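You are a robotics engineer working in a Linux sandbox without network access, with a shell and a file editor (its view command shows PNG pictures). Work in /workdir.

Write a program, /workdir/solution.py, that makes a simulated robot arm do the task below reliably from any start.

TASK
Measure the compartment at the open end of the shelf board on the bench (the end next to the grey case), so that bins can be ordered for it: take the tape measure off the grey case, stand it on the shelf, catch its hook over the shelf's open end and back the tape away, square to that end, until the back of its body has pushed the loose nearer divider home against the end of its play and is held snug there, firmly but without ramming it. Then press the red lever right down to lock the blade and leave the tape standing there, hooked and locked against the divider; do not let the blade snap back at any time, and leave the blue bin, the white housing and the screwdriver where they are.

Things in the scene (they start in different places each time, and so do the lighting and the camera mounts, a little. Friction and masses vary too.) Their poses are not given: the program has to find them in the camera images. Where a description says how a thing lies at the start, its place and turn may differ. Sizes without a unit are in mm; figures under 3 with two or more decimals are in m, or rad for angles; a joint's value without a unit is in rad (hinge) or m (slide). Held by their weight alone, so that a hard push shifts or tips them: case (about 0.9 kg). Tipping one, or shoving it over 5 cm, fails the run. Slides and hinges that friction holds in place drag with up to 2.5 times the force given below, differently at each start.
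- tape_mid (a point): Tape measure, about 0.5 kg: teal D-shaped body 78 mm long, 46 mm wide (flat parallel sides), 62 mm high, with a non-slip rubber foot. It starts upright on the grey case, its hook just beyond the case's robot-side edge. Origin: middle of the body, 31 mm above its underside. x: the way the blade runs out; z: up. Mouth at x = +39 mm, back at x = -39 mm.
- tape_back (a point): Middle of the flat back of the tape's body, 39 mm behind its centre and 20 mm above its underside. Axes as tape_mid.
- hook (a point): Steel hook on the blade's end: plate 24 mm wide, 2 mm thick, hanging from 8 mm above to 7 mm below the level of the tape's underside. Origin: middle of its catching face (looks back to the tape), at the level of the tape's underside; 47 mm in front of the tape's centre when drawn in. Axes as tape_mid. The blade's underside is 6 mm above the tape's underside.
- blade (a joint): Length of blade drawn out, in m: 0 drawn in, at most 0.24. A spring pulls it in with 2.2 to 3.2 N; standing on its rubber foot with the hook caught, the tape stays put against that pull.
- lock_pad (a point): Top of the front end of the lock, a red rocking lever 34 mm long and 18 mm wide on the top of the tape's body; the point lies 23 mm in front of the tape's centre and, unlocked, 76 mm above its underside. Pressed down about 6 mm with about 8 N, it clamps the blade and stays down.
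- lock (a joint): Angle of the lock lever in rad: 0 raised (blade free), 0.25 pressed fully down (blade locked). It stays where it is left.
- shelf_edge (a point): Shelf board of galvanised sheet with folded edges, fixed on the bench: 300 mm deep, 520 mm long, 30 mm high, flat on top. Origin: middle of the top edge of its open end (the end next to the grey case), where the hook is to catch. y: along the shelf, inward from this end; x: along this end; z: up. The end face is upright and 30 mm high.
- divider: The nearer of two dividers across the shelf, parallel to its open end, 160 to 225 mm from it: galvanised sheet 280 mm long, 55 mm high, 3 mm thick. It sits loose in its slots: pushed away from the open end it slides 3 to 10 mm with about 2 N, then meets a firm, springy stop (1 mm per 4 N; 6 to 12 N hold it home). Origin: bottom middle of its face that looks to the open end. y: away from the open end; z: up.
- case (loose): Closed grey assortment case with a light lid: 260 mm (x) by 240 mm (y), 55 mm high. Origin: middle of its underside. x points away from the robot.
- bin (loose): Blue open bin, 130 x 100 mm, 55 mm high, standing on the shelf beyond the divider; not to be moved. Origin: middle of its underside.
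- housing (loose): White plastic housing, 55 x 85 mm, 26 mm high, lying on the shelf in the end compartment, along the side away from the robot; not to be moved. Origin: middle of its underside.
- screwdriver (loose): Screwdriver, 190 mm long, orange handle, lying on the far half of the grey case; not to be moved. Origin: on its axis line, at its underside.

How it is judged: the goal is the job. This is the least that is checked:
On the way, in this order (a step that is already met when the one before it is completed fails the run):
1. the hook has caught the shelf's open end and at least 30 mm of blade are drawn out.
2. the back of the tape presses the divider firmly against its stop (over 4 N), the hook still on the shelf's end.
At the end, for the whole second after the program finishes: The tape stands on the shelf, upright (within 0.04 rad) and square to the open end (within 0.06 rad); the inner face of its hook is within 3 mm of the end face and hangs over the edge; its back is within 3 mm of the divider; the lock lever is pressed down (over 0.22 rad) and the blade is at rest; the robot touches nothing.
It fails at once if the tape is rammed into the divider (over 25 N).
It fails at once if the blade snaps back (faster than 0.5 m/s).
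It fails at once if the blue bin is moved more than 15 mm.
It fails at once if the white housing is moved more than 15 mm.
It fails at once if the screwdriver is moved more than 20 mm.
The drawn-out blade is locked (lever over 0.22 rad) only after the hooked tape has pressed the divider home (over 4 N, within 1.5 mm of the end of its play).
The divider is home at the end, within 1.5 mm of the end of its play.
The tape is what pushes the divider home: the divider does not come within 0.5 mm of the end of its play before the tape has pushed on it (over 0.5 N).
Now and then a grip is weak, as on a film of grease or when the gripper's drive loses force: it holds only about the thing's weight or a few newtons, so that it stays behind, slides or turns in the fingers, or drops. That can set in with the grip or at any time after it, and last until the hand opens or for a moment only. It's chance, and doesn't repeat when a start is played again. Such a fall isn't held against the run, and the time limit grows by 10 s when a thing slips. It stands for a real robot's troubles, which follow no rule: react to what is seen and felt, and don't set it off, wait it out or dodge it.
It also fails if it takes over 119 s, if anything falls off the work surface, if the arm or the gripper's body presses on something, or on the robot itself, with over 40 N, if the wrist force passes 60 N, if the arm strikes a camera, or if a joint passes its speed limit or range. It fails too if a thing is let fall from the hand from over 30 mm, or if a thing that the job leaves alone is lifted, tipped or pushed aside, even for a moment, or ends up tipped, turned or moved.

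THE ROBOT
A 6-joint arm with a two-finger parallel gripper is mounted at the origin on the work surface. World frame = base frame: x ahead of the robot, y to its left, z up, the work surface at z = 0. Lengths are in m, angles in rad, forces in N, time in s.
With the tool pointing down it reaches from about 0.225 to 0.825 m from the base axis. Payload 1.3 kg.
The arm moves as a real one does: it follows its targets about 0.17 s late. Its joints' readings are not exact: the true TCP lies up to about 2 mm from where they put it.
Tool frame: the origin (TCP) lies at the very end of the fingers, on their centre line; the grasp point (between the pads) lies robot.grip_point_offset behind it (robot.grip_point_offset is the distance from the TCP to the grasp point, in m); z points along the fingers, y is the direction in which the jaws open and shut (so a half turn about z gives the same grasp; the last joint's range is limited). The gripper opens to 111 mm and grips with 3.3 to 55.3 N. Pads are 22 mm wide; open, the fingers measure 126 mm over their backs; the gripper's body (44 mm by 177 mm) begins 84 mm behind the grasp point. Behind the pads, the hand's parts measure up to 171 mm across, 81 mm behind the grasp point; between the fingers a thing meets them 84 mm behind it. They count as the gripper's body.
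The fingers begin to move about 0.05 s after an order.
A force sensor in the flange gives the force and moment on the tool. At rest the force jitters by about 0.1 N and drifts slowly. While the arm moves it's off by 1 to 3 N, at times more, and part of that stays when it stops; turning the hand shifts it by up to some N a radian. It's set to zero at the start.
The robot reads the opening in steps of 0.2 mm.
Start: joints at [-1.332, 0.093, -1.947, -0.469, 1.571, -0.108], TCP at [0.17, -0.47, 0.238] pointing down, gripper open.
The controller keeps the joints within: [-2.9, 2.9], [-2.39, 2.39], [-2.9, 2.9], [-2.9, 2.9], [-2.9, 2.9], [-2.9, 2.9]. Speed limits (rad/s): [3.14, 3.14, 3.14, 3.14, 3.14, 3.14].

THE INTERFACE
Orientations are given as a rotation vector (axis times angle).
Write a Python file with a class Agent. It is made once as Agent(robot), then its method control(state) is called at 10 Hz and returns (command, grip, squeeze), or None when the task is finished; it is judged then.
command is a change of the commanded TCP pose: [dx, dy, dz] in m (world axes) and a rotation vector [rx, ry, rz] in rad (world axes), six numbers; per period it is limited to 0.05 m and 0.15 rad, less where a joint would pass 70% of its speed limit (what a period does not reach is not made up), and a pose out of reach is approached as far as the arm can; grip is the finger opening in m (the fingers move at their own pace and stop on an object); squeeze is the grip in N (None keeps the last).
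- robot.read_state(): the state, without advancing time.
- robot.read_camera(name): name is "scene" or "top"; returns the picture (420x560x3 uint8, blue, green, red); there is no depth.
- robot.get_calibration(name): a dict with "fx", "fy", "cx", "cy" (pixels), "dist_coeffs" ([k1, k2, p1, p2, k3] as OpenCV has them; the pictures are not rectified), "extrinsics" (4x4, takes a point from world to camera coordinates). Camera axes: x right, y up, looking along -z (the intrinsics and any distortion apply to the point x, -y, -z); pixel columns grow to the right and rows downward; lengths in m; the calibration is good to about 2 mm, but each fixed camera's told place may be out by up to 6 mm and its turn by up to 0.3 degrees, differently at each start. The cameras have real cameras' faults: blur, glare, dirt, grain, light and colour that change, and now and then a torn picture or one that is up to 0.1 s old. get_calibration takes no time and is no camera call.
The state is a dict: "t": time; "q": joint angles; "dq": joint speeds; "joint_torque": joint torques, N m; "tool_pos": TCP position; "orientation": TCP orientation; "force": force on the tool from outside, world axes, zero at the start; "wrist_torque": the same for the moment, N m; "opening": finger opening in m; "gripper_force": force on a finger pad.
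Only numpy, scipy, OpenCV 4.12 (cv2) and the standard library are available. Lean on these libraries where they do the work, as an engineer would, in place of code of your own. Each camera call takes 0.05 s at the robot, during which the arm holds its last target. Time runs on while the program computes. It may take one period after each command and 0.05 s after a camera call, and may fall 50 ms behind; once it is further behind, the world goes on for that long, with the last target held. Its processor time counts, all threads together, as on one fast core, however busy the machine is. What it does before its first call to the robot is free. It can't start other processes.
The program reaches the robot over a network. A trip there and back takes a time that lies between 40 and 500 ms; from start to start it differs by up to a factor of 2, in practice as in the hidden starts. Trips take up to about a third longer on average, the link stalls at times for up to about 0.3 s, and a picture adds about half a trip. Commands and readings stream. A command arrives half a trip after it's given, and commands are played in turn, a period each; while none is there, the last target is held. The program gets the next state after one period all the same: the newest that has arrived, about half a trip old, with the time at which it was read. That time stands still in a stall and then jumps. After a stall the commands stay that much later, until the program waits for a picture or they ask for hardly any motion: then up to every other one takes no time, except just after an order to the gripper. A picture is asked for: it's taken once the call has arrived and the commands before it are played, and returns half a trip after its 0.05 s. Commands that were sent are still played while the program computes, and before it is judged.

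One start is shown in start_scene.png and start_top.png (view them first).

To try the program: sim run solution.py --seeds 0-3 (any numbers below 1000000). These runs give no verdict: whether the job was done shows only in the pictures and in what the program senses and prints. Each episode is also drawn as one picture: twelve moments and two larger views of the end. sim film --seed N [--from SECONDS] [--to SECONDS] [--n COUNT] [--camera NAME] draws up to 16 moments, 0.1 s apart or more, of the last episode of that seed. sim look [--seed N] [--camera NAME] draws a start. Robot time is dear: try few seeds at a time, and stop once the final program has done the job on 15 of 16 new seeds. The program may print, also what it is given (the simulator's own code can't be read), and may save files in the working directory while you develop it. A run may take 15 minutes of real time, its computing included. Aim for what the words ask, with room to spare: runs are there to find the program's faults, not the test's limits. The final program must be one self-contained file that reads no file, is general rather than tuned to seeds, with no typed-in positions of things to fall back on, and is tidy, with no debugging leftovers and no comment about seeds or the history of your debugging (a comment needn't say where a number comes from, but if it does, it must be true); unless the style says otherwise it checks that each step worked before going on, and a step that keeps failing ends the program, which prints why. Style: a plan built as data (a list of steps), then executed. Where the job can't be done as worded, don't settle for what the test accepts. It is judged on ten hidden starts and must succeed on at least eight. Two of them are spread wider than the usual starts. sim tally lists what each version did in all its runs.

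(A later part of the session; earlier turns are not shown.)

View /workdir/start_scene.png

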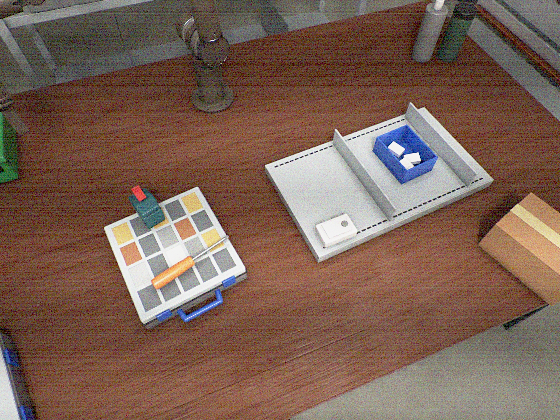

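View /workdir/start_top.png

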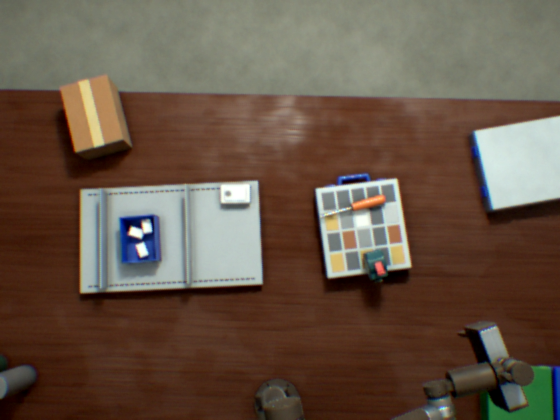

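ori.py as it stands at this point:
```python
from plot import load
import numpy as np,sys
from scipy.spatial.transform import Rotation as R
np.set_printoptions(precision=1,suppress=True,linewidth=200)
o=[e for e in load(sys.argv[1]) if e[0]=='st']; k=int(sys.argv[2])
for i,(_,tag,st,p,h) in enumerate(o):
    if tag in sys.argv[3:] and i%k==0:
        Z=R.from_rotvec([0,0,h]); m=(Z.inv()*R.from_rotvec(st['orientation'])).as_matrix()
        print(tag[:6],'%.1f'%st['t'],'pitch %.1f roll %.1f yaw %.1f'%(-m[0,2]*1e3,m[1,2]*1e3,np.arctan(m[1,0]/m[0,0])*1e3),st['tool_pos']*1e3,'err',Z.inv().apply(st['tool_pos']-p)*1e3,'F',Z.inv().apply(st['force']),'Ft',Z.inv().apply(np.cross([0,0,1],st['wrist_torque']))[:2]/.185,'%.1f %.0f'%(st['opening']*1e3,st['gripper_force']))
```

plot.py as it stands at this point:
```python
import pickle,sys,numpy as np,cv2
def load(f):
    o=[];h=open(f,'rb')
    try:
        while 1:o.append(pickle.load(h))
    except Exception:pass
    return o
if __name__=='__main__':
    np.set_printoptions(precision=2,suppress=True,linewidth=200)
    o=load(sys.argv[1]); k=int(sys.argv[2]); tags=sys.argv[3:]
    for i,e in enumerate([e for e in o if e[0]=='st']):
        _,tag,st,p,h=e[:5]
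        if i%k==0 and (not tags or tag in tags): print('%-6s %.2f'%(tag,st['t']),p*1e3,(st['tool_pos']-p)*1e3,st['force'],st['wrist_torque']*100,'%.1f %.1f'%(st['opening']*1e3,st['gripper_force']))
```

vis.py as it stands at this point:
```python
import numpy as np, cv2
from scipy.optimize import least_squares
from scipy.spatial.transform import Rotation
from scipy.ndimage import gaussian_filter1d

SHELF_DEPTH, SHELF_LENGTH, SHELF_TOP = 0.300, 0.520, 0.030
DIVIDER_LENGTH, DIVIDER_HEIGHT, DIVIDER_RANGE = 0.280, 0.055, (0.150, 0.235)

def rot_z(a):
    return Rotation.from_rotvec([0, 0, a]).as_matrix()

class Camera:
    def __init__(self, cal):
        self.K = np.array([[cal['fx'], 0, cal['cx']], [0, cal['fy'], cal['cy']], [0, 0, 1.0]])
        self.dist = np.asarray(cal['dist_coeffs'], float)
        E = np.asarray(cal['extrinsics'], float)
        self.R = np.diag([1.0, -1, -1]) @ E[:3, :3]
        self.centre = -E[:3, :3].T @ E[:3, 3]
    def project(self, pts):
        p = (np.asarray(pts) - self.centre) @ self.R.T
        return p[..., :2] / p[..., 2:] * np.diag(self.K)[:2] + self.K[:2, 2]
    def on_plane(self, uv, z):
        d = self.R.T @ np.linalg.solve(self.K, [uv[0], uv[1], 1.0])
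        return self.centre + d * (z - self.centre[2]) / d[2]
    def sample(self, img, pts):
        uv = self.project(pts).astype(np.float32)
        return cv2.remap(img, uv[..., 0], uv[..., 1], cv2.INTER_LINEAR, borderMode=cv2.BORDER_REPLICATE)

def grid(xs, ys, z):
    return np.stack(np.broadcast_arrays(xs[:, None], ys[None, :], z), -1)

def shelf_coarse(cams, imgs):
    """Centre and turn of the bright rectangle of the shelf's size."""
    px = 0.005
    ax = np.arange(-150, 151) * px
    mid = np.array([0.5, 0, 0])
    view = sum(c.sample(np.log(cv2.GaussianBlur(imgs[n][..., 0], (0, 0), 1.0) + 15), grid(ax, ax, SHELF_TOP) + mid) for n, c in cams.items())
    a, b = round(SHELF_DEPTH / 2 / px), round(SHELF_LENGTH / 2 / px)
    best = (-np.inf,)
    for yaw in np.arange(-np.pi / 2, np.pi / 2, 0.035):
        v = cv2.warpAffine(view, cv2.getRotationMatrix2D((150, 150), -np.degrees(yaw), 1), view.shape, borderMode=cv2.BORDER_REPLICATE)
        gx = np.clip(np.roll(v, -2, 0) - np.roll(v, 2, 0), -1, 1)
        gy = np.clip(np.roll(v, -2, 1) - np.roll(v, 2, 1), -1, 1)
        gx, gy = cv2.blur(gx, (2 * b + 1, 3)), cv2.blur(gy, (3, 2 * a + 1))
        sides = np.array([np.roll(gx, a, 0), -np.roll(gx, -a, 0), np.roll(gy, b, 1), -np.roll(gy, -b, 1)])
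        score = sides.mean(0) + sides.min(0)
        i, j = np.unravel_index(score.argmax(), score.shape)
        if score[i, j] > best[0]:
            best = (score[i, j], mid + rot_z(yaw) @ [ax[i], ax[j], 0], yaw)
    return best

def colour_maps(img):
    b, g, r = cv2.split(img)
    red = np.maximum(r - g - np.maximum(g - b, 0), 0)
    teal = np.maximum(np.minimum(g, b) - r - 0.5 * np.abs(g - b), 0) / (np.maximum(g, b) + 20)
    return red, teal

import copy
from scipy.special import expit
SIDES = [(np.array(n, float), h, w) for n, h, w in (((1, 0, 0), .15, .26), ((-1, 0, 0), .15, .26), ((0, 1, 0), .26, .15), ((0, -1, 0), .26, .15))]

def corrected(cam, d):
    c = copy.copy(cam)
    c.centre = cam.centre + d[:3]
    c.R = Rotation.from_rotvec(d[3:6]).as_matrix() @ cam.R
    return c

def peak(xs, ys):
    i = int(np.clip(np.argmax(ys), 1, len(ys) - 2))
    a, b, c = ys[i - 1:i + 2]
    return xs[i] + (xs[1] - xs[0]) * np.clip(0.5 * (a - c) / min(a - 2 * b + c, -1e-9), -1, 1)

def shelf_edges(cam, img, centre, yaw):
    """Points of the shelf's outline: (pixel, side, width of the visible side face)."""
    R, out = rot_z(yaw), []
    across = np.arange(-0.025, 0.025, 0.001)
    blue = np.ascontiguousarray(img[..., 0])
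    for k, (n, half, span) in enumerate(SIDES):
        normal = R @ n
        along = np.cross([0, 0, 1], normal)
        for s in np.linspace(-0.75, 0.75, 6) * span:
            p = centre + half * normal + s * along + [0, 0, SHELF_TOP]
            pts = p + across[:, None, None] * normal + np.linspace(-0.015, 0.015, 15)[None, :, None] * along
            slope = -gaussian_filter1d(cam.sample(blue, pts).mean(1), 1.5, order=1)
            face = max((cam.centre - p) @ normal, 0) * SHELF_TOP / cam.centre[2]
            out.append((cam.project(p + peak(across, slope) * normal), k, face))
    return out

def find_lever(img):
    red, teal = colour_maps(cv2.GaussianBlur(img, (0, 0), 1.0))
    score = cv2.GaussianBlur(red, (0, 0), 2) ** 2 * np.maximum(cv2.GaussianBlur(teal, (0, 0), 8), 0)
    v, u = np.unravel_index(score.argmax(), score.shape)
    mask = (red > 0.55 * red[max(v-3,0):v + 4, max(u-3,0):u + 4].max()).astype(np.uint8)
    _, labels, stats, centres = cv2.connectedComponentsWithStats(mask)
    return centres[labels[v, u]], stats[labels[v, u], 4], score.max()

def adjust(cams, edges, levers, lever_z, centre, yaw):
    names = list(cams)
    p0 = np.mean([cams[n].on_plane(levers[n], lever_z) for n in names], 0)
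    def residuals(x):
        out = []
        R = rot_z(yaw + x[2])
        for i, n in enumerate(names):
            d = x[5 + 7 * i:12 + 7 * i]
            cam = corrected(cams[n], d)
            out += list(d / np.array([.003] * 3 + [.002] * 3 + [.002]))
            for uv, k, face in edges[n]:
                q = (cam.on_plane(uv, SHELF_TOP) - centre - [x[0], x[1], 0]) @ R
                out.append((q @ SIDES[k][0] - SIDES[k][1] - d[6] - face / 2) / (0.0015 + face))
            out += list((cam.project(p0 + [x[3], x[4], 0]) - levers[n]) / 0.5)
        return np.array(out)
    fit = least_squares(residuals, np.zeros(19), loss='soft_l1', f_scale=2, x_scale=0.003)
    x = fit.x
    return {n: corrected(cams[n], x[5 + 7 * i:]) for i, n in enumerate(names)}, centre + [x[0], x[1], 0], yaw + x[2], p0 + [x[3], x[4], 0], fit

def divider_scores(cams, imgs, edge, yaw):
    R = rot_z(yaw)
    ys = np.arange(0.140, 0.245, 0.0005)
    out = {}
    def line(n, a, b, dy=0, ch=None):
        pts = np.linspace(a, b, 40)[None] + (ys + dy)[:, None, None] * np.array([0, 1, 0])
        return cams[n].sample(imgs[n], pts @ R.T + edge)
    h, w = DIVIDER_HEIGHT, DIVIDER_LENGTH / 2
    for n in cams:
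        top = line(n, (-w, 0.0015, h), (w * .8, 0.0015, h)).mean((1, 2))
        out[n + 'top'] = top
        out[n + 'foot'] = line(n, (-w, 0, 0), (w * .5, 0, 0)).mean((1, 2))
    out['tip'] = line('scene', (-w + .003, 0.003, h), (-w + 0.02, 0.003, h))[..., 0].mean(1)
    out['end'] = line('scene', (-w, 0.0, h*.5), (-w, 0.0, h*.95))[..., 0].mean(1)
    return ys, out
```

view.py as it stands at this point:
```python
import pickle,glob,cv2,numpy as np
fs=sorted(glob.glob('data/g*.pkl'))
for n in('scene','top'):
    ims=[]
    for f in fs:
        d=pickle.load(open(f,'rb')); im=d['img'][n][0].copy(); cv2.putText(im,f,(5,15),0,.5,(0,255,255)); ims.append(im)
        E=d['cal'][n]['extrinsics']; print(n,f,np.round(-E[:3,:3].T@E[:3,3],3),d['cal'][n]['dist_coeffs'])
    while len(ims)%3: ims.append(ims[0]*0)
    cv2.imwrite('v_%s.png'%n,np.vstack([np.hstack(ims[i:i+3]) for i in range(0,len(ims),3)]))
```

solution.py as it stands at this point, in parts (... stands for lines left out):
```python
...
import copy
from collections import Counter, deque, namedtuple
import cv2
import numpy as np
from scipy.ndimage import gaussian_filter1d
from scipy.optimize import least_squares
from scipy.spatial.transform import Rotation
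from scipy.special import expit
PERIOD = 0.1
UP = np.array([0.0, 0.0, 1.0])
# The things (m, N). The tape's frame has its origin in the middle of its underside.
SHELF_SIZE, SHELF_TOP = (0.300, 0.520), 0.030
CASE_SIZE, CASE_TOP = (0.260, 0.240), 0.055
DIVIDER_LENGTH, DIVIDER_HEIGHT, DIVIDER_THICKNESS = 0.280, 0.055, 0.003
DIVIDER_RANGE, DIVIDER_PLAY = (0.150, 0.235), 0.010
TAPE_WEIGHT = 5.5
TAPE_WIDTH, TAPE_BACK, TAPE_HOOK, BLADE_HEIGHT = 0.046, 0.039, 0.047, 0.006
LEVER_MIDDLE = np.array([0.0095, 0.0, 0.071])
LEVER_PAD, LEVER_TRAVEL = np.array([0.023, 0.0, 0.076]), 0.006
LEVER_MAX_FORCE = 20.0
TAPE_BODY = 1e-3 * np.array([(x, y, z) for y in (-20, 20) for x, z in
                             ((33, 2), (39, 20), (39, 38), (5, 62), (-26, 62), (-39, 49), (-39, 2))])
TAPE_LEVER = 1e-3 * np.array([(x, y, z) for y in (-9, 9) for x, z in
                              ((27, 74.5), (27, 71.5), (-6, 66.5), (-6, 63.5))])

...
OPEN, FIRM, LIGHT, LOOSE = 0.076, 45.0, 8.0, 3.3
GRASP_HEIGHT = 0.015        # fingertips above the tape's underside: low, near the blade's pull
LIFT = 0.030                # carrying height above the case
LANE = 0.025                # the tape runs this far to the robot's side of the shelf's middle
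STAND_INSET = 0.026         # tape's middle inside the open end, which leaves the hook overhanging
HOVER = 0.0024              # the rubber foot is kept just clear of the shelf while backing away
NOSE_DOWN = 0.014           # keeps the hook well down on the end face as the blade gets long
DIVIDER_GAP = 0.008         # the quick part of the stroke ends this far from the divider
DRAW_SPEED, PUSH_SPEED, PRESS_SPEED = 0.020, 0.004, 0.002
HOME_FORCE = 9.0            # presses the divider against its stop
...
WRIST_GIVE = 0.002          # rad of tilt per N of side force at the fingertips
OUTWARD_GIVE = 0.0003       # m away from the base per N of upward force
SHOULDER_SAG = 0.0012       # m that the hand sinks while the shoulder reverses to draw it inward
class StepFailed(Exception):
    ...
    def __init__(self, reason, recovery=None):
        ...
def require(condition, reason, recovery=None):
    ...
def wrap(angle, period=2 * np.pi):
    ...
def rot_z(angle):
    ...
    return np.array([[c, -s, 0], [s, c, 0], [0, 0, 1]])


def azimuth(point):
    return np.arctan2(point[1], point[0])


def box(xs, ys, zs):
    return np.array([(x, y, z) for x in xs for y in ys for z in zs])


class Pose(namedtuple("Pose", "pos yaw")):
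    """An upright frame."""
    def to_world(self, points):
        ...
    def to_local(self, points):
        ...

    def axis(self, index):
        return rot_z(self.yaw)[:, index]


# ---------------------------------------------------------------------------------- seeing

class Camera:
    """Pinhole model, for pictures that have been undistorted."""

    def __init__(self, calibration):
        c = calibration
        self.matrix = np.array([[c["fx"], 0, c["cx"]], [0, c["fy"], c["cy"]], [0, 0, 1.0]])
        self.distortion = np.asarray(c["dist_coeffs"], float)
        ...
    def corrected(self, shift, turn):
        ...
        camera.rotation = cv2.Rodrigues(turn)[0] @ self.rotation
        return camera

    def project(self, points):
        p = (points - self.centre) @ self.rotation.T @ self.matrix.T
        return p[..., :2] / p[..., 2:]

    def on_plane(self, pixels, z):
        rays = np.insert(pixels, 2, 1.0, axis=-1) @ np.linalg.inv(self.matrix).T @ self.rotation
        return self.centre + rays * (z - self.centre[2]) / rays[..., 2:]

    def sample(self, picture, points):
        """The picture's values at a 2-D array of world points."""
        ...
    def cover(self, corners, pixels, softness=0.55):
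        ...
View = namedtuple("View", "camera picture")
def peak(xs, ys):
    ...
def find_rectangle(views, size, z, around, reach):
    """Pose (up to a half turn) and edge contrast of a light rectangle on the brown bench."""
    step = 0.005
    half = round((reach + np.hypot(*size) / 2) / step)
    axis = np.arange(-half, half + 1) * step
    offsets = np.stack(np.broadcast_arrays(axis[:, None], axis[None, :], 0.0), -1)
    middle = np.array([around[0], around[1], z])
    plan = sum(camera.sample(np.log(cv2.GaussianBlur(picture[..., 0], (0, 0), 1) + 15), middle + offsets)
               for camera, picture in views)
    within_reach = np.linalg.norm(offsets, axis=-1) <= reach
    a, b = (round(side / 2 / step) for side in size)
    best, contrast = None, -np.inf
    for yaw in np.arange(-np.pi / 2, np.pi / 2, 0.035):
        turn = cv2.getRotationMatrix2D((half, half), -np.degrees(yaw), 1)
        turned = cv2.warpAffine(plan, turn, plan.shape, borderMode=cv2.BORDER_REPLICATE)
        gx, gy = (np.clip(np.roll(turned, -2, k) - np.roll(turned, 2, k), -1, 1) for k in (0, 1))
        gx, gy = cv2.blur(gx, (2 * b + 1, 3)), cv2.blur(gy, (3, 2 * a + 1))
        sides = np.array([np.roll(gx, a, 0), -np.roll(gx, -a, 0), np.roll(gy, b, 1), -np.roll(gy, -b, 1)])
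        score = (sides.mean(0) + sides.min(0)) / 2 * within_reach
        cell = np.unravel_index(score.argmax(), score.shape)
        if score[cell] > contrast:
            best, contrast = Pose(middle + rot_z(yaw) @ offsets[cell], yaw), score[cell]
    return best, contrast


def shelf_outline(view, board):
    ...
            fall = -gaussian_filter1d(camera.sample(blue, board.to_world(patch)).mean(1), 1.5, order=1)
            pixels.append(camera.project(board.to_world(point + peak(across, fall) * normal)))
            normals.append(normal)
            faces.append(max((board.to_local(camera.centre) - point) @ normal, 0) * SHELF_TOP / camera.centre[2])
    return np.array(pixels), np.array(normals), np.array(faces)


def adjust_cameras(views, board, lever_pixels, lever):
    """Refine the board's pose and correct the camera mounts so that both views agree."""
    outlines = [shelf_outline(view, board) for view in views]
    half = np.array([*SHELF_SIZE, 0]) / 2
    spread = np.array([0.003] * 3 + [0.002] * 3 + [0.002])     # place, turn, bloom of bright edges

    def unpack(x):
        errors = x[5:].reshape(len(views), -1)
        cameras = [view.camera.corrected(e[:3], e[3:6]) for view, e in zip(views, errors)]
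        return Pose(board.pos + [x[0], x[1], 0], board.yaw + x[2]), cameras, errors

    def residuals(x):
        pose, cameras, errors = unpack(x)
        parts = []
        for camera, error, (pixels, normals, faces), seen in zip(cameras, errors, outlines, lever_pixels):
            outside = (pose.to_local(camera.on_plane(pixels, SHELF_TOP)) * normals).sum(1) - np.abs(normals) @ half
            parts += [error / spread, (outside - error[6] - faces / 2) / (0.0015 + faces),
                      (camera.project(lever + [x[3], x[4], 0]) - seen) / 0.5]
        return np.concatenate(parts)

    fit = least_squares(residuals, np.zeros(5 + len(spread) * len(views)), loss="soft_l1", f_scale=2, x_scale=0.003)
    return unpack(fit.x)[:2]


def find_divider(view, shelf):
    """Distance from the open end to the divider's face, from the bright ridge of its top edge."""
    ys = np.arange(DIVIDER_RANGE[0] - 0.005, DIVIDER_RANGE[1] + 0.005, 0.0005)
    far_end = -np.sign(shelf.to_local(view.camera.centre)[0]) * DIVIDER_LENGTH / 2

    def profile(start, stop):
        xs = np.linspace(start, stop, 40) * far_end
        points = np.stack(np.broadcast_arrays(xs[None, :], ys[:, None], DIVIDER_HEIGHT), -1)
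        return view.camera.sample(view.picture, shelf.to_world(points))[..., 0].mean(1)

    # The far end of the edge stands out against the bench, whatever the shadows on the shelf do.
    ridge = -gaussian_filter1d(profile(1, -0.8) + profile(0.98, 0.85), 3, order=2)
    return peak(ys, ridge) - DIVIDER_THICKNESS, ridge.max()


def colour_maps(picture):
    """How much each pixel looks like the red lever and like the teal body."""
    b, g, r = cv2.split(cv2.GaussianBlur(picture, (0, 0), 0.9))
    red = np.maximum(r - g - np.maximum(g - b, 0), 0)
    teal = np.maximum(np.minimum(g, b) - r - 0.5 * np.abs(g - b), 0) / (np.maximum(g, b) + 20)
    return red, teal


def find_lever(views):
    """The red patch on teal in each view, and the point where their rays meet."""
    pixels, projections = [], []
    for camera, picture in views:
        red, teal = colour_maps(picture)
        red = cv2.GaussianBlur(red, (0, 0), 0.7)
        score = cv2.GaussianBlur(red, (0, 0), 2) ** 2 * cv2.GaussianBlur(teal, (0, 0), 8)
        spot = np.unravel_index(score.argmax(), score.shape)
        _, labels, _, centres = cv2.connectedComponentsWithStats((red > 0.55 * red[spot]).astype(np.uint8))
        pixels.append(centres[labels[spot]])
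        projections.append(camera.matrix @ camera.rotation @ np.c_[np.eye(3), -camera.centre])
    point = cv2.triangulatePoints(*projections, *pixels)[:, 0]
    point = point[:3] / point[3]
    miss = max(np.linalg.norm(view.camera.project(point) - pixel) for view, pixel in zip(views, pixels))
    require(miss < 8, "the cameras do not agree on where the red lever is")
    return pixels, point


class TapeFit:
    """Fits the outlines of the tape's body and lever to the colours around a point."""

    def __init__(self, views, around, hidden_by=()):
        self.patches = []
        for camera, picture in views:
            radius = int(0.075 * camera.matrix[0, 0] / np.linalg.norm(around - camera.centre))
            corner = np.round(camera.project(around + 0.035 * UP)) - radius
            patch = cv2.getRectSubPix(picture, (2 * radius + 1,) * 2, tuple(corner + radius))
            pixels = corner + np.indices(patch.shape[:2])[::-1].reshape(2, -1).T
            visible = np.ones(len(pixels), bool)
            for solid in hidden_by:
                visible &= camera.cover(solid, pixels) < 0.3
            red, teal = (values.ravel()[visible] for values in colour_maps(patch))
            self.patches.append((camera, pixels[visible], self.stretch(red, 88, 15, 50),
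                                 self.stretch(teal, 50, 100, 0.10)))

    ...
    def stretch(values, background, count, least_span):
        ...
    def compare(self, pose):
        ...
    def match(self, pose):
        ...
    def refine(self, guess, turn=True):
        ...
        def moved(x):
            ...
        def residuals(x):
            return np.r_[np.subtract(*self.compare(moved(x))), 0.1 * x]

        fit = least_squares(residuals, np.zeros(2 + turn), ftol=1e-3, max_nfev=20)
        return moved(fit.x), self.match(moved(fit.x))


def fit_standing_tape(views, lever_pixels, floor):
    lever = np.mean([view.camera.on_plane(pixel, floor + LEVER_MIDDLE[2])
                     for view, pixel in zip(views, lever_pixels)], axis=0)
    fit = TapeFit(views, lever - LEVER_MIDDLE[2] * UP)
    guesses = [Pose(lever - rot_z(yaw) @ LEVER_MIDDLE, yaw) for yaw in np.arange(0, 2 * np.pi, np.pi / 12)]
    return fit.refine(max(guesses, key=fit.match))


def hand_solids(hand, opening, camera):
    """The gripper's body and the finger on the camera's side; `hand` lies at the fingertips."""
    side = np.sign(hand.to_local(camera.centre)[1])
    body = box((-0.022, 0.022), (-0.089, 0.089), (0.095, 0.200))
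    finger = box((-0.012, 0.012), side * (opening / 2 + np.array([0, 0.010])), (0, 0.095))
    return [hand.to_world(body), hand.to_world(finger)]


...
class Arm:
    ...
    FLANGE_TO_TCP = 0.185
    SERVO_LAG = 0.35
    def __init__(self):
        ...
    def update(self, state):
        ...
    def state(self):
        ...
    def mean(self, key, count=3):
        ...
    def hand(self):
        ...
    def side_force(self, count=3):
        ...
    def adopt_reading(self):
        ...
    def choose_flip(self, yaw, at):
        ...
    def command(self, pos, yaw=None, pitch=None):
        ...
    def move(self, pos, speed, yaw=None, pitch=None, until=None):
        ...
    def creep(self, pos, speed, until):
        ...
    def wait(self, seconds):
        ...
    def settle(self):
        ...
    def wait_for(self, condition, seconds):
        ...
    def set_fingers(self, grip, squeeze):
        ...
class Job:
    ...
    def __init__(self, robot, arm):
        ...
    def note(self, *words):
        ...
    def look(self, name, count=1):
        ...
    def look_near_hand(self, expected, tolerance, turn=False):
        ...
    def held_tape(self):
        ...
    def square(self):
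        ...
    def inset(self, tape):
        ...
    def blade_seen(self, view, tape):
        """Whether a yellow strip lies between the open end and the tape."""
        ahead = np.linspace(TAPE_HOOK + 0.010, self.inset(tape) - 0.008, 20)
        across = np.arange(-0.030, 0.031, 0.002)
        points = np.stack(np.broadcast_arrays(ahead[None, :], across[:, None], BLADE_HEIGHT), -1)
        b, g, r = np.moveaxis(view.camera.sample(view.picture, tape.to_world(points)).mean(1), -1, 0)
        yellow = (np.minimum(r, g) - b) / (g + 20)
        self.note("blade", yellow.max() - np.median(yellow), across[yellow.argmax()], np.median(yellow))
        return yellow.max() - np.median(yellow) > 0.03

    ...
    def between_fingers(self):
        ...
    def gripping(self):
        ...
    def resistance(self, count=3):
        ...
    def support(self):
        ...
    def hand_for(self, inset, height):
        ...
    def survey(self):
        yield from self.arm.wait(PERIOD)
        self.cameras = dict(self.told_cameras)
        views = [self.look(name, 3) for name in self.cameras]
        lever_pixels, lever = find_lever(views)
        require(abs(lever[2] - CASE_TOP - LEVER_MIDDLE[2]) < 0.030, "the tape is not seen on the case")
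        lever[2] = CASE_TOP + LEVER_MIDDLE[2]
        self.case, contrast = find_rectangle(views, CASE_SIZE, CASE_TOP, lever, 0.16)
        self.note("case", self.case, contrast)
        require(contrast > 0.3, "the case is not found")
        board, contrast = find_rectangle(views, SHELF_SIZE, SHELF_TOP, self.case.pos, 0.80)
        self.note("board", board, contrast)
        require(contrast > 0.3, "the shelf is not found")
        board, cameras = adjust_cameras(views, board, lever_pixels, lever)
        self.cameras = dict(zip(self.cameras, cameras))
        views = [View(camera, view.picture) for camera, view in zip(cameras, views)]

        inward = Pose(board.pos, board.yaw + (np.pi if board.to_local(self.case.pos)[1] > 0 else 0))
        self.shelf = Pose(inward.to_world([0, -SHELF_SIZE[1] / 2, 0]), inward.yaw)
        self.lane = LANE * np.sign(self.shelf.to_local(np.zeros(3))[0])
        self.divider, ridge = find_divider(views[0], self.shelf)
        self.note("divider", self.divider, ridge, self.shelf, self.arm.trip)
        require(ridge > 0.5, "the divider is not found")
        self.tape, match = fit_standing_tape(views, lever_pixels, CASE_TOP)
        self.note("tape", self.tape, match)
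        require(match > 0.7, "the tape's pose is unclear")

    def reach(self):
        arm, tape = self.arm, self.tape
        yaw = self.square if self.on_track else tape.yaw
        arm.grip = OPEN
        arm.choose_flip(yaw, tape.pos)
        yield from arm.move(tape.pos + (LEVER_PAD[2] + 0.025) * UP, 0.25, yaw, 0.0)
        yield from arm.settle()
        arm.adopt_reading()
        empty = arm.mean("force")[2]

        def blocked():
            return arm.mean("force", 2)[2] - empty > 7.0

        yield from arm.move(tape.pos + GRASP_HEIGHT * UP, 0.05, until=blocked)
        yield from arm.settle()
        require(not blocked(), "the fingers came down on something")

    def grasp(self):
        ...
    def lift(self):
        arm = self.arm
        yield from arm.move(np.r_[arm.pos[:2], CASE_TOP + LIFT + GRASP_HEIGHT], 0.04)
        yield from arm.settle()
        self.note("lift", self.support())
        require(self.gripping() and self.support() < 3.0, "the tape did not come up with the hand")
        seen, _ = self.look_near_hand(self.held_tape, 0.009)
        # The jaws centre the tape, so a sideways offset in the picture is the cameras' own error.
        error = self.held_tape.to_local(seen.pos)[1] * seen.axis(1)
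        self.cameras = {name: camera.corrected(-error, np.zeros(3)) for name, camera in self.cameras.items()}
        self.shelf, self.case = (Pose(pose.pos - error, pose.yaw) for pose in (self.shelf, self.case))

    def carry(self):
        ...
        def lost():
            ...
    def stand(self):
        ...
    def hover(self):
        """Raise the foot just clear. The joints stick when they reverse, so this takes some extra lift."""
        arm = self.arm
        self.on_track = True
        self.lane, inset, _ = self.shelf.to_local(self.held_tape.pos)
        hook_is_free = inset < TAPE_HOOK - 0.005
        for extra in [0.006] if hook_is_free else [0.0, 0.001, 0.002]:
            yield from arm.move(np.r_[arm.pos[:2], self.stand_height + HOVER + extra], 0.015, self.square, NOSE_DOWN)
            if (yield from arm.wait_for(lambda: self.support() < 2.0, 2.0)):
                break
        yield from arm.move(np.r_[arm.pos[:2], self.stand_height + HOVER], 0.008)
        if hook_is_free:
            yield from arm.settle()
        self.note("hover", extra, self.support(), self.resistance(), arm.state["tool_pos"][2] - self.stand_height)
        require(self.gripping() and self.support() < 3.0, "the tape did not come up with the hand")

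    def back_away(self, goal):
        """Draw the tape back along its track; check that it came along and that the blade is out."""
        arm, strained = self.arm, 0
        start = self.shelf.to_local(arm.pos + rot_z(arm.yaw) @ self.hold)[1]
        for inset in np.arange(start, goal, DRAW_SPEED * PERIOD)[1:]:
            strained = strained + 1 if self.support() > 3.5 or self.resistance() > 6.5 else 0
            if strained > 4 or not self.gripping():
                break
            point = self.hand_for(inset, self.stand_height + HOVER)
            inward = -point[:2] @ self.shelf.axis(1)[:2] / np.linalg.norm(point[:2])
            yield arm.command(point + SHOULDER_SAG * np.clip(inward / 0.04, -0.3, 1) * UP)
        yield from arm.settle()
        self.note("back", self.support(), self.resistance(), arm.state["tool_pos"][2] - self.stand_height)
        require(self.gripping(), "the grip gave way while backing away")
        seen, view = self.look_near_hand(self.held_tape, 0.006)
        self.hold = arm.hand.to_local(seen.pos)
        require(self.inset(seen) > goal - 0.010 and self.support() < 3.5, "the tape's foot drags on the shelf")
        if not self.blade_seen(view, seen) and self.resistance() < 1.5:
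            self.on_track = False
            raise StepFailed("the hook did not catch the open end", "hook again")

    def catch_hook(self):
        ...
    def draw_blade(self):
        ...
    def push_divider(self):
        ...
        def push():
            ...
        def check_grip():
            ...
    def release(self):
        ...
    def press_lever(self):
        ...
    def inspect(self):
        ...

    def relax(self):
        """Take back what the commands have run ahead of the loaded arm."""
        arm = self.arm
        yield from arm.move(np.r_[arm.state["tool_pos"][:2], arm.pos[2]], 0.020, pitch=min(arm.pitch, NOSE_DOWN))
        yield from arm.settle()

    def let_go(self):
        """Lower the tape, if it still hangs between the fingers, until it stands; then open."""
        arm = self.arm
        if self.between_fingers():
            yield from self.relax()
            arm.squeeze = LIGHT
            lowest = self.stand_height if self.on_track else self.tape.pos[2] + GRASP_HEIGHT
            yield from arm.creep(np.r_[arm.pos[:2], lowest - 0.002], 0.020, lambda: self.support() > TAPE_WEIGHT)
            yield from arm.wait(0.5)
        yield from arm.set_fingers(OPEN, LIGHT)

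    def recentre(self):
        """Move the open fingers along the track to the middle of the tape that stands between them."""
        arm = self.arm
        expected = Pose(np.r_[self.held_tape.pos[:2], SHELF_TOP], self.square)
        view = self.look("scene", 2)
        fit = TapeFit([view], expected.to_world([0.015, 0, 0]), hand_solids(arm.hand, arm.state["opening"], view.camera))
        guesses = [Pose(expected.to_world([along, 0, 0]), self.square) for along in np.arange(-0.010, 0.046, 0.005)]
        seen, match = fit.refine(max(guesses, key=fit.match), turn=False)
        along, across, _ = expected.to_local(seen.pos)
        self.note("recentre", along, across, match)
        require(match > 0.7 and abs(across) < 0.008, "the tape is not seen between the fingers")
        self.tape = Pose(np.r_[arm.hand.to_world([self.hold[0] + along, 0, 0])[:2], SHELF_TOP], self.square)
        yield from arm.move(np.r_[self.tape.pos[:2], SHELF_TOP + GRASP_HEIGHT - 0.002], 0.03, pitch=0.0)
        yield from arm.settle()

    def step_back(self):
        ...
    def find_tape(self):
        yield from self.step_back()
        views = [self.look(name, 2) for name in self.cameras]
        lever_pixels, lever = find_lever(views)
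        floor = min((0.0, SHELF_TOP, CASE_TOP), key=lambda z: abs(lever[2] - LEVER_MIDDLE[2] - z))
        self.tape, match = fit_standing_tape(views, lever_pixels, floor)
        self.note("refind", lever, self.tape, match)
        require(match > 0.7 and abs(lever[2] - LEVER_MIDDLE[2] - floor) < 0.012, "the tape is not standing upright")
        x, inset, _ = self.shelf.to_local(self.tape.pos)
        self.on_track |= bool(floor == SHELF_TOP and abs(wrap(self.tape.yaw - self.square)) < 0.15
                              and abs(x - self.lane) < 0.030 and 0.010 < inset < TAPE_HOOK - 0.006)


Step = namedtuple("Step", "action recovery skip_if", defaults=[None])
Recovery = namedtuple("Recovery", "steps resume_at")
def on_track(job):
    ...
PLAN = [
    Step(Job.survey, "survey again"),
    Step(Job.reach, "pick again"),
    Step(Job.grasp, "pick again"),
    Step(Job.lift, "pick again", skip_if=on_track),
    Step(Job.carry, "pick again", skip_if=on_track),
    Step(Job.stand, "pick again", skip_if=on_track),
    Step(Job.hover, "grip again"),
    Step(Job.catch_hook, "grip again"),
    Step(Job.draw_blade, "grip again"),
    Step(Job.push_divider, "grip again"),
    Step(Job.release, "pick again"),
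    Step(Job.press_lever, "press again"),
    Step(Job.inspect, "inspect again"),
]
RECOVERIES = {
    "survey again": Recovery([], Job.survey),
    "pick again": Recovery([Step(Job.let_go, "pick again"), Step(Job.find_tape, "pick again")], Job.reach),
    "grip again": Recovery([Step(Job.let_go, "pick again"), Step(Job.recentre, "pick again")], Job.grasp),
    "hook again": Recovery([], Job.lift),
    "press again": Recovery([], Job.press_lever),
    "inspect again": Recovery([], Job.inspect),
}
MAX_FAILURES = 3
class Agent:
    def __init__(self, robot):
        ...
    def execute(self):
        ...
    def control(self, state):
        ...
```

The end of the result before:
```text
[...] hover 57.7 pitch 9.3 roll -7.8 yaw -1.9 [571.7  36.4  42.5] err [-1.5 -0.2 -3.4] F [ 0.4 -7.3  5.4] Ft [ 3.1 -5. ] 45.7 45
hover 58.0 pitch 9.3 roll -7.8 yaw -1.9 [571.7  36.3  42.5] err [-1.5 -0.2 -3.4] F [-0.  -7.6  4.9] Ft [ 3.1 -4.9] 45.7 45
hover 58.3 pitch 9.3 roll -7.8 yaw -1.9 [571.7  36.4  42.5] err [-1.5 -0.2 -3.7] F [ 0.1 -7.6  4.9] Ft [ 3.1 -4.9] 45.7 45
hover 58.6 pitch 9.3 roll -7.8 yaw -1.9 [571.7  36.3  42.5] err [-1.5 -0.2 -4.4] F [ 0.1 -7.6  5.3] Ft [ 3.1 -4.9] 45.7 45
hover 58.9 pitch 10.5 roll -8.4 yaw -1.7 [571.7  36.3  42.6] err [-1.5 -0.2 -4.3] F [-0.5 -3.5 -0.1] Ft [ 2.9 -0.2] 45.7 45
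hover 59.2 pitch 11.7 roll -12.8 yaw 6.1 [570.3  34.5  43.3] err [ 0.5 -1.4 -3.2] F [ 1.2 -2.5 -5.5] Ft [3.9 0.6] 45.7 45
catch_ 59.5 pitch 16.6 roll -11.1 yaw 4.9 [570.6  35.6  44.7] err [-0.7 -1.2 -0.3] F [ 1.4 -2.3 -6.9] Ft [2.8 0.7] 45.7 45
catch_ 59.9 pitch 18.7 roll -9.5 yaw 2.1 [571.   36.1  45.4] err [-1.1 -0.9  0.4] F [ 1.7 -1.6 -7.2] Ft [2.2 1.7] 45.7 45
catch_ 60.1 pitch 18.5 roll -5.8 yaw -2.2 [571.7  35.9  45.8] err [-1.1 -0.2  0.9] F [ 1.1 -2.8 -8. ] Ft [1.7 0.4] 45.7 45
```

```bash
cd /workdir; python3 ori.py log/f_1191.pkl 3 press_lever | tail -26; python3 - <<'E'
from plot import load
import glob,numpy as np
for f in sorted(glob.glob('log/[f]_*.pkl'))+['log/g_6272.pkl','log/g_1191.pkl']:
    o=load(f); yaw=[e for e in o if e[0]=='info'][0][1]['shelf'][1]; u=np.array([-np.sin(yaw),np.cos(yaw),0]); o=[e for e in o if e[0]=='st']
    m=lambda v:np.convolve(v,np.ones(3)/3)[:len(v)]
    Fz=m([e[2]['force'][2] for e in o]); R=-m([np.cross([0,0,1],e[2]['wrist_torque'])@u/.185 for e in o])
    I=[i for i,e in enumerate(o) if e[1] in('catch_hook','draw_blade')]
    print(f,'support max %.1f res max %.1f'%((Fz[I]-Fz[I[0]]).max(),(R[I]-R[I[0]]).max()))
E
```

```bash
cd /workdir; python3 - <<'E'
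s=open('solution.py').read()
def rep(a,b):
    global s
    assert a in s,a
    s=s.replace(a,b)
def between(a,b,new):
    global s
    i=s.index(a); j=s.index(b,i); s=s[:i]+new+s[j:]
between("def adjust_cameras","def find_divider",'''def adjust_cameras(views, board):
    """Refine the board's pose and correct the camera mounts so that both views agree on it."""
    outlines = [shelf_outline(view, board) for view in views]
    half = np.array([*SHELF_SIZE, 0]) / 2
    spread = np.array([0.003] * 3 + [0.002] * 3 + [0.002])     # place, turn, bloom of bright edges

    def unpack(x):
        errors = x[3:].reshape(len(views), -1)
        cameras = [view.camera.corrected(e[:3], e[3:6]) for view, e in zip(views, errors)]
        return Pose(board.pos + [x[0], x[1], 0], board.yaw + x[2]), cameras, errors

    def residuals(x):
        pose, cameras, errors = unpack(x)
        parts = []
        for camera, error, (pixels, normals, faces) in zip(cameras, errors, outlines):
            outside = (pose.to_local(camera.on_plane(pixels, SHELF_TOP)) * normals).sum(1) - np.abs(normals) @ half
            parts += [error / spread, (outside - error[6] - faces / 2) / (0.0015 + faces)]
        return np.concatenate(parts)

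    fit = least_squares(residuals, np.zeros(3 + len(spread) * len(views)), loss="soft_l1", f_scale=2, x_scale=0.003)
    return unpack(fit.x)[:2]


''')
between("def find_lever","class TapeFit","")
between("def fit_standing_tape","def hand_solids",'''def find_standing_tape(views, floors):
    """Pose and match of the tape, standing on whichever of these floor heights suits the views best."""
    maps = []
    for camera, picture in views:
        red, teal = colour_maps(picture)
        colour = teal + 0.004 * np.maximum(red - 50, 0)
        maps.append(cv2.GaussianBlur(colour, (0, 0), 6) - cv2.GaussianBlur(colour, (0, 0), 14))
    results = []
    for floor in floors:
        points = grid(np.arange(0.0, 0.9, 0.003), np.arange(-0.8, 0.8, 0.003), floor + 0.040)
        score = sum(camera.sample(colour, points) * camera.sees(points) for (camera, _), colour in zip(views, maps))
        middle = np.r_[points[np.unravel_index(score.argmax(), score.shape)][:2], floor]
        fit = TapeFit(views, middle)
        guesses = sorted((Pose(middle, yaw) for yaw in np.arange(0, 2 * np.pi, np.pi / 8)), key=fit.match)
        results += [fit.refine(guess) for guess in guesses[-3:]]
    return max(results, key=lambda result: result[1])


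''')
rep('''def box(xs''','''def grid(xs, ys, z):
    return np.stack(np.broadcast_arrays(xs[:, None], ys[None, :], z), -1)


def box(xs''')
rep("offsets = np.stack(np.broadcast_arrays(axis[:, None], axis[None, :], 0.0), -1)","offsets = grid(axis, axis, 0.0)")
rep('''        xs = np.linspace(start, stop, 40) * far_end
        points = np.stack(np.broadcast_arrays(xs[None, :], ys[:, None], DIVIDER_HEIGHT), -1)
        return view.camera.sample(view.picture, shelf.to_world(points))[..., 0].mean(1)''','''        points = grid(np.linspace(start, stop, 40) * far_end, ys, DIVIDER_HEIGHT)
        return view.camera.sample(view.picture, shelf.to_world(points))[..., 0].mean(0)''')
rep('''        points = np.stack(np.broadcast_arrays(ahead[None, :], across[:, None], BLADE_HEIGHT), -1)
        b, g, r = np.moveaxis(view.camera.sample(view.picture, tape.to_world(points)).mean(1), -1, 0)''','''        b, g, r = view.camera.sample(view.picture, tape.to_world(grid(ahead, across, BLADE_HEIGHT))).mean(0).T''')
rep('''    def on_plane''','''    def sees(self, points):
        return in_picture(self.project(points))

    def on_plane''')
rep('''class Camera:''','''def in_picture(pixels):
    return ((pixels >= 0) & (pixels < PICTURE_SIZE)).all(-1)


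class Camera:''')
rep("UP = np","PICTURE_SIZE = (560, 420)\nUP = np")
rep("        for camera, picture in views:\n            radius","        for camera, picture in (view for view in views if view.camera.sees(around + 0.035 * UP)):\n            radius")
rep("visible = np.ones(len(pixels), bool)","visible = in_picture(pixels)")
rep("LEVER_MIDDLE = np.array([0.0095, 0.0, 0.071])\n","")
between("        lever_pixels, lever = find_lever(views)\n        require(abs","    def reach",'''        board, contrast = find_rectangle(views, SHELF_SIZE, SHELF_TOP, (0.5, 0.0), 0.5)
        self.note("board", board, contrast)
        require(contrast > 0.3, "the shelf is not found")
        board, cameras = adjust_cameras(views, board)
        self.cameras = dict(zip(self.cameras, cameras))
        views = [View(camera, view.picture) for camera, view in zip(cameras, views)]

        self.tape, match = find_standing_tape(views, [CASE_TOP])
        self.note("tape", self.tape, match)
        require(match > 0.7, "the tape is not seen on the case")
        self.case, contrast = find_rectangle(views, CASE_SIZE, CASE_TOP, self.tape.pos, 0.16)
        self.note("case", self.case, contrast)
        require(contrast > 0.3, "the case is not found")

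        inward = Pose(board.pos, board.yaw + (np.pi if board.to_local(self.case.pos)[1] > 0 else 0))
        self.shelf = Pose(inward.to_world([0, -SHELF_SIZE[1] / 2, 0]), inward.yaw)
        self.lane = LANE * np.sign(self.shelf.to_local(np.zeros(3))[0])
        self.divider, ridge = find_divider(views[0], self.shelf)
        self.note("divider", self.divider, ridge, self.shelf, self.arm.trip)
        require(ridge > 0.5, "the divider is not found")

''')
between("        lever_pixels, lever = find_lever(views)\n        floor","        x, inset",'''        self.tape, match = find_standing_tape(views, [0.0, SHELF_TOP, CASE_TOP])
        self.note("refind", self.tape, match)
        require(match > 0.75, "the tape is not seen standing upright")
''')
rep("bool(floor == SHELF_TOP","bool(self.tape.pos[2] == SHELF_TOP")
rep('''        seen, _ = self.look_near_hand(self.held_tape, 0.009)
''','''        if not self.cameras["scene"].sees(self.held_tape.pos + 0.035 * UP):
            return
        seen, _ = self.look_near_hand(self.held_tape, 0.009)
''')
between("        arm, strained = self.arm, 0","        yield from arm.settle()",'''        arm, along, strained = self.arm, self.shelf.axis(1), 0
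        start = np.r_[arm.pos[:2], self.stand_height + HOVER]
        stroke = goal - self.shelf.to_local(start + rot_z(arm.yaw) @ self.hold)[1]
        for distance in np.arange(0, stroke, DRAW_SPEED * PERIOD)[1:]:
            strained = strained + 1 if self.support() > 3.0 or self.resistance() > 5.5 else max(strained - 1, 0)
            if strained > 4 or not self.gripping():
                break
            point = start + distance * along
            inward = -point @ along / np.linalg.norm(point[:2])
            yield arm.command(point + SHOULDER_SAG * np.clip(inward / 0.04, -0.3, 1) * UP)
''')
rep('''        self.lane, inset, _ = self.shelf.to_local(self.held_tape.pos)
        hook_is_free = inset < TAPE_HOOK - 0.005
''','''        hook_is_free = self.inset(self.held_tape) < TAPE_HOOK - 0.005
''')
between("    def let_go","    def recentre",'''    def let_go(self):
        """Let the tape, if it still hangs between the fingers, down until it stands; then open."""
        arm = self.arm
        if self.on_track:
            arm.squeeze = LOOSE
            yield from self.relax()
        elif self.between_fingers():
            arm.squeeze = LIGHT
            lowest = np.r_[arm.pos[:2], self.tape.pos[2] + GRASP_HEIGHT - 0.002]
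            yield from arm.creep(lowest, 0.020, lambda: self.support() > TAPE_WEIGHT)
            yield from arm.wait(0.5)
        yield from arm.set_fingers(OPEN, LIGHT)

''')
open('solution.py','w').write(s)
E
cat > t8.py <<'E'
import pickle,glob,time
from plot import load
from solution import *
np.set_printoptions(precision=1,suppress=True,linewidth=200)
class Fake:
    def __init__(s,cal,img): s.cal,s.img,s.t,s.k=cal,img,0,0
    def get_calibration(s,n): return s.cal[n]
    def read_camera(s,n): s.k+=1; return s.img[n][s.k%len(s.img[n])]
    def read_state(s): s.t+=.5; return dict(t=s.t,tool_pos=np.array([.17,-.47,.24]),orientation=np.array([np.pi,0,0]))
def run(cal,img,name):
    r=Fake(cal,img); a=Agent(r); a.arm.update(r.read_state()); N={}; a.job.note=lambda *w:N.__setitem__(w[0],w[1:]); t=time.process_time()
    try: list(a.job.survey())
    except StepFailed as e: print(name,'FAIL',e,N); return a
    j=a.job; print(name,j.tape.pos*1e3,'%.3f m%.2f'%(j.tape.yaw,N['tape'][1]),'case %.2f %.2f'%(j.case.yaw,N['case'][1]),j.shelf.pos*1e3,'%.3f c%.2f'%(j.shelf.yaw,N['board'][1]),'div %.1f r%.1f'%(j.divider*1e3,N['divider'][1]),'t %.2f'%(time.process_time()-t)); return a
if __name__=='__main__':
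  for f in sorted(glob.glob('data/g*.pkl')):
    d=pickle.load(open(f,'rb')); run(d['cal'],d['img'],f)
  for f in sorted(glob.glob('log/[abcg]_*.pkl')):
    o=load(f); P=[e for e in o if e[0]=='pic']; a=run(o[0][1],{n:[e[3] for e in P if e[1]=='survey' and e[2]==n] for n in('scene','top')},f)
    F=[e for e in P if e[1]=='find_tape']
    for i in range(0,len(F),4):
        v=[View(a.job.cameras[e[2]],e[3].astype('f4')) for e in(F[i],F[i+2])]; t=time.process_time()
        print('   ',[(r[0].pos*1e3,round(r[0].yaw,2),round(r[1],2)) for r in [find_standing_tape(v,[z]) for z in(0,.03,.055)]],time.process_time()-t)
E
OMP_NUM_THREADS=1 python3 t8.py | sed 's/np.float64//g;s/array//g'
```

```text
press_ 46.3 pitch 2.1 roll -3.7 yaw 0.2 [593.3  86.2 109.5] err [-0.8  0.7  1.4] F [-3.2  6.   0.5] Ft [-0.6  1. ] 0.4 0
press_ 46.6 pitch 2.9 roll -3.9 yaw 0.2 [593.4  86.4 108.6] err [-1.   0.7  1.1] F [-3.2  5.9 -0. ] Ft [-0.5  1. ] 0.4 0
press_ 46.9 pitch 2.9 roll -4.5 yaw 0.2 [593.1  86.4 107.9] err [-1.   0.4  1. ] F [-3.7  6.4  0.3] Ft [-0.6  1.1] 0.4 0
press_ 47.2 pitch 3.2 roll -3.9 yaw 0.2 [593.4  86.4 107.5] err [-1.1  0.7  1.2] F [-2.9  6.4  0. ] Ft [-0.5  1. ] 0.4 0
press_ 47.5 pitch 3.1 roll -4.5 yaw 0.2 [593.1  86.4 106.7] err [-1.   0.5  1. ] F [-2.6  6.4  0.8] Ft [-0.4  1. ] 0.4 0
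press_ 47.8 pitch 3.2 roll -4.1 yaw 0.2 [593.3  86.4 106.2] err [-1.   0.6  1.1] F [-3.4  6.4 -0.2] Ft [-0.5  1. ] 0.4 0
press_ 48.1 pitch 3.2 roll -3.7 yaw 0.2 [593.3  86.4 105.8] err [-1.1  0.7  1.3] F [-3.5  6.2  0.4] Ft [-0.5  0.8] 0.4 0
press_ 48.4 pitch 3.2 roll -3.1 yaw 0.2 [593.5  86.4 105.7] err [-1.2  1.2  1.8] F [-3.5  5.1  2.1] Ft [-0.2 -0.4] 0.4 1
press_ 48.6 pitch 3.2 roll -2.1 yaw -1.9 [593.7  86.4 105.6] err [-1.3  2.   2.3] F [-3.1  4.6  4. ] Ft [ 0.1 -1.2] 0.4 2
press_ 49.0 pitch 2.7 roll -2.7 yaw -0.7 [593.4  86.  104.4] err [-0.9  1.8  1.7] F [-2.9  5.4  3.9] Ft [ 0.1 -0.3] 0.4 2
press_ 49.3 pitch 3.8 roll -1.6 yaw -0.7 [593.2  85.8 104.1] err [-0.7  1.6  2. ] F [-4.1  7.   4.1] Ft [-0.5  1.5] 0.4 2
press_ 49.6 pitch 4.4 roll -2.3 yaw -1.4 [593.   85.5 103.2] err [-0.3  1.4  1.7] F [-4.4  9.1  3.6] Ft [-1.   2.9] 0.4 2
press_ 49.9 pitch 3.9 roll -3.1 yaw 2.4 [592.7  85.2 102.3] err [-0.   1.2  1.4] F [-3.8  8.6  4. ] Ft [-0.9  3.3] 0.4 2
press_ 50.2 pitch 3.8 roll -3.6 yaw 3.2 [592.6  85.  101.6] err [0.2 1.2 1.3] F [-3.7  8.9  4.1] Ft [-0.9  3.5] 0.4 2
press_ 50.5 pitch 0.8 roll -3.0 yaw 0.7 [592.5  84.9 101.1] err [0.3 0.9 1.4] F [-3.2  9.2  3.4] Ft [0.1 3.8] 0.4 2
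press_ 50.8 pitch -0.3 roll -3.0 yaw -0.5 [592.5  84.8 100.4] err [0.4 0.9 1.3] F [-1.9  9.1  2.9] Ft [1.1 4. ] 0.4 2
press_ 51.1 pitch 0.5 roll -3.8 yaw -1.0 [592.5  84.9  99.7] err [0.3 0.9 1.2] F [-1.6  9.1  3.2] Ft [2.1 3.5] 0.4 2
press_ 51.4 pitch 0.2 roll -3.8 yaw -0.9 [592.4  85.   99. ] err [0.2 1.1 1.1] F [-0.8  8.7  4.3] Ft [3.1 3.2] 0.4 2
press_ 51.7 pitch 0.4 roll -3.7 yaw -1.1 [592.4  85.   98.5] err [0.1 1.4 1.2] F [0.2 8.5 5.7] Ft [4.1 2.7] 0.4 3
press_ 52.0 pitch 0.4 roll -2.5 yaw -3.1 [592.4  85.   98.3] err [0.1 1.6 1.6] F [0.7 8.7 6.2] Ft [4.1 2.7] 0.4 3
press_ 52.3 pitch 0.6 roll -1.4 yaw -6.8 [592.4  84.9  98.1] err [0.  1.7 2. ] F [0.6 8.  6.8] Ft [4.2 2.5] 0.4 3
press_ 52.6 pitch 0.7 roll -0.3 yaw -6.8 [592.4  84.9  98.1] err [-0.   2.   2.4] F [1.1 7.2 8.2] Ft [4.4 1.5] 0.4 4
press_ 52.9 pitch 0.8 roll 0.8 yaw -6.7 [592.5  84.9  98. ] err [-0.   2.   2.3] F [1.1 6.2 9.7] Ft [4.6 0.6] 0.4 4
press_ 53.2 pitch 0.9 roll 1.5 yaw -6.7 [592.5  84.9  98. ] err [0.  2.  2.3] F [1.6 6.1 9.8] Ft [4.7 0.5] 0.4 5
press_ 53.5 pitch 1.0 roll 1.5 yaw -6.7 [592.5  84.9  98. ] err [  0.3   1.  -17.8] F [ 1.3  6.3 10.1] Ft [4.7 0.4] 0.4 5
press_ 53.8 pitch 0.9 roll 0.8 yaw -6.8 [592.4  84.9  98. ] err [  0.6  -0.1 -38. ] F [1.  7.4 9.9] Ft [4.4 1.9] 0.4 5
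log/f_1191.pkl support max 1.2 res max 3.9
log/f_4702.pkl support max 1.5 res max 3.7
log/f_5621.pkl support max 1.0 res max 4.2
log/f_6272.pkl support max 1.1 res max 4.0
log/g_6272.pkl support max 1.3 res max 4.1
log/g_1191.pkl support max 6.5 res max 3.7
```

```text
data/g000.pkl [ 465.3 -293.9   55. ] 3.063 m0.92 case 0.00 0.86 [ 597.7 -107.4   30. ] -0.151 c0.97 div 214.7 r5.7 t 0.72
data/g001.pkl [ 510.8 -238.3   55. ] 2.771 m0.93 case -0.28 0.88 [578.4  -7.9  30. ] 0.130 c0.93 div 182.6 r3.0 t 0.70
data/g002.pkl [ 514.1 -282.    55. ] 3.062 m0.93 case -0.03 0.93 [ 569.2 -128.5   30. ] -0.123 c0.97 div 200.4 r7.1 t 0.71
data/g003.pkl [ 425.1 -308.3   55. ] 3.065 m0.94 case -0.10 0.94 [497.  -56.3  30. ] 0.027 c0.97 div 184.6 r6.2 t 0.71
data/g004.pkl [ 468.3 -243.3   55. ] 3.182 m0.93 case 0.18 0.89 [595.6 -44.1  30. ] -0.129 c0.99 div 182.1 r4.5 t 0.69
data/g005.pkl [ 412.2 -402.1   55. ] 3.412 m0.95 case 0.25 0.87 [471.4 -37.2  30. ] -0.067 c0.97 div 181.1 r6.1 t 0.69
data/g006.pkl [ 496.6 -482.3   55. ] 3.567 m0.94 case 0.32 0.88 [577.9 -59.6  30. ] -0.033 c0.99 div 196.5 r2.7 t 0.71
data/g007.pkl [ 384.1 -257.7   55. ] 3.074 m0.94 case -0.07 0.91 [475.3 -35.6  30. ] -0.082 c0.97 div 213.4 r4.0 t 0.71
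data/g008.pkl [ 380.5 -395.2   55. ] 3.130 m0.83 case -0.10 0.80 [477.1 -34.8  30. ] 0.084 c1.00 div 185.0 r4.3 t 0.77
data/g009.pkl [ 456.9 -377.8   55. ] 3.440 m0.95 case 0.39 0.87 [ 555.2 -136.    30. ] 0.081 c0.93 div 215.7 r6.6 t 0.52
data/g013.pkl [ 471.2 -400.6   55. ] 3.269 m0.95 case 0.04 0.86 [ 583.7 -131.5   30. ] -0.072 c0.95 div 212.4 r6.5 t 0.51
log/a_3645.pkl [ 425.1 -308.3   55. ] 3.064 m0.94 case -0.10 0.95 [497.  -56.3  30. ] 0.027 c0.97 div 184.6 r6.1 t 0.73
    [(([460. , -22.2,   0. ]), (4.46), (0.66)), (([470.9, -26.2,  30. ]), (4.72), (0.95)), (([480.7, -30.3,  55. ]), (5.14), (0.65))] 0.8291193569999997
    [(([459.2,  44.6,   0. ]), (4.44), (0.65)), (([468.6,  38.9,  30. ]), (4.73), (0.95)), (([475.1,  34.1,  55. ]), (5.11), (0.63))] 0.7857463109999987
    [(([458.8,  45.1,   0. ]), (4.45), (0.65)), (([469.2,  39.3,  30. ]), (4.73), (0.95)), (([474.5,  35.1,  55. ]), (5.09), (0.63))] 0.7402045389999987
log/b_6283.pkl [ 380.8 -395.4   55. ] 3.109 m0.84 case -0.10 0.81 [477.  -34.8  30. ] 0.083 c1.00 div 185.0 r4.3 t 0.63
    [(([424. , 124.4,   0. ]), (4.43), (0.61)), (([441.1, 114.7,  30. ]), (4.79), (0.95)), (([441.2, 112.2,  55. ]), (4.79), (0.65))] 0.5201444849999994
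    [(([427.7, 124.4,   0. ]), (4.42), (0.61)), (([444.7, 114.8,  30. ]), (4.77), (0.95)), (([444.8, 112.4,  55. ]), (4.75), (0.65))] 0.5356077020000001
log/c_9621.pkl [ 465.4 -294.    55. ] 3.057 m0.93 case 0.00 0.86 [ 597.7 -107.4   30. ] -0.151 c0.97 div 214.7 r5.6 t 0.52
    [(([567.9, -71. ,   0. ]), (4.2), (0.62)), (([576.7, -71.8,  30. ]), (4.56), (0.92)), (([580.8, -74.1,  55. ]), (4.82), (0.71))] 0.7608472009999989
    [(([571. , -70.2,   0. ]), (4.39), (0.61)), (([575.6, -72. ,  30. ]), (4.56), (0.91)), (([576. , -72.6,  55. ]), (4.61), (0.68))] 0.7100049569999989
    [(([571.9, -70.1,   0. ]), (4.45), (0.59)), (([573.8, -71.8,  30. ]), (4.56), (0.9)), (([574.4, -72.4,  55. ]), (4.62), (0.69))] 0.6739504800000002
log/g_1191.pkl [ 468.3 -243.3   55. ] 3.182 m0.93 case 0.18 0.89 [595.6 -44.1  30. ] -0.129 c0.99 div 182.2 r4.4 t 0.57
    [(([ 461.3, -250.5,    0. ]), (3.12), (0.52)), (([ 462.2, -246.4,   30. ]), (3.13), (0.79)), (([ 468.1, -243.1,   55. ]), (3.15), (0.93))] 0.5390609939999997
log/g_5621.pkl [ 514.1 -282.    55. ] 3.062 m0.93 case -0.03 0.94 [ 569.3 -128.5   30. ] -0.123 c0.97 div 200.5 r7.1 t 0.52
log/g_6272.pkl [ 496.5 -482.4   55. ] 3.565 m0.94 case 0.32 0.89 [577.7 -59.7  30. ] -0.034 c0.99 div 196.3 r2.7 t 0.52
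    [(([ 528. , -122.8,    0. ]), (3.49), (0.91)), (([ 536.9, -123.7,   30. ]), (3.38), (0.71)), (([ 538.3, -127.3,   55. ]), (6.26), (0.52))] 0.6062208650000009
```

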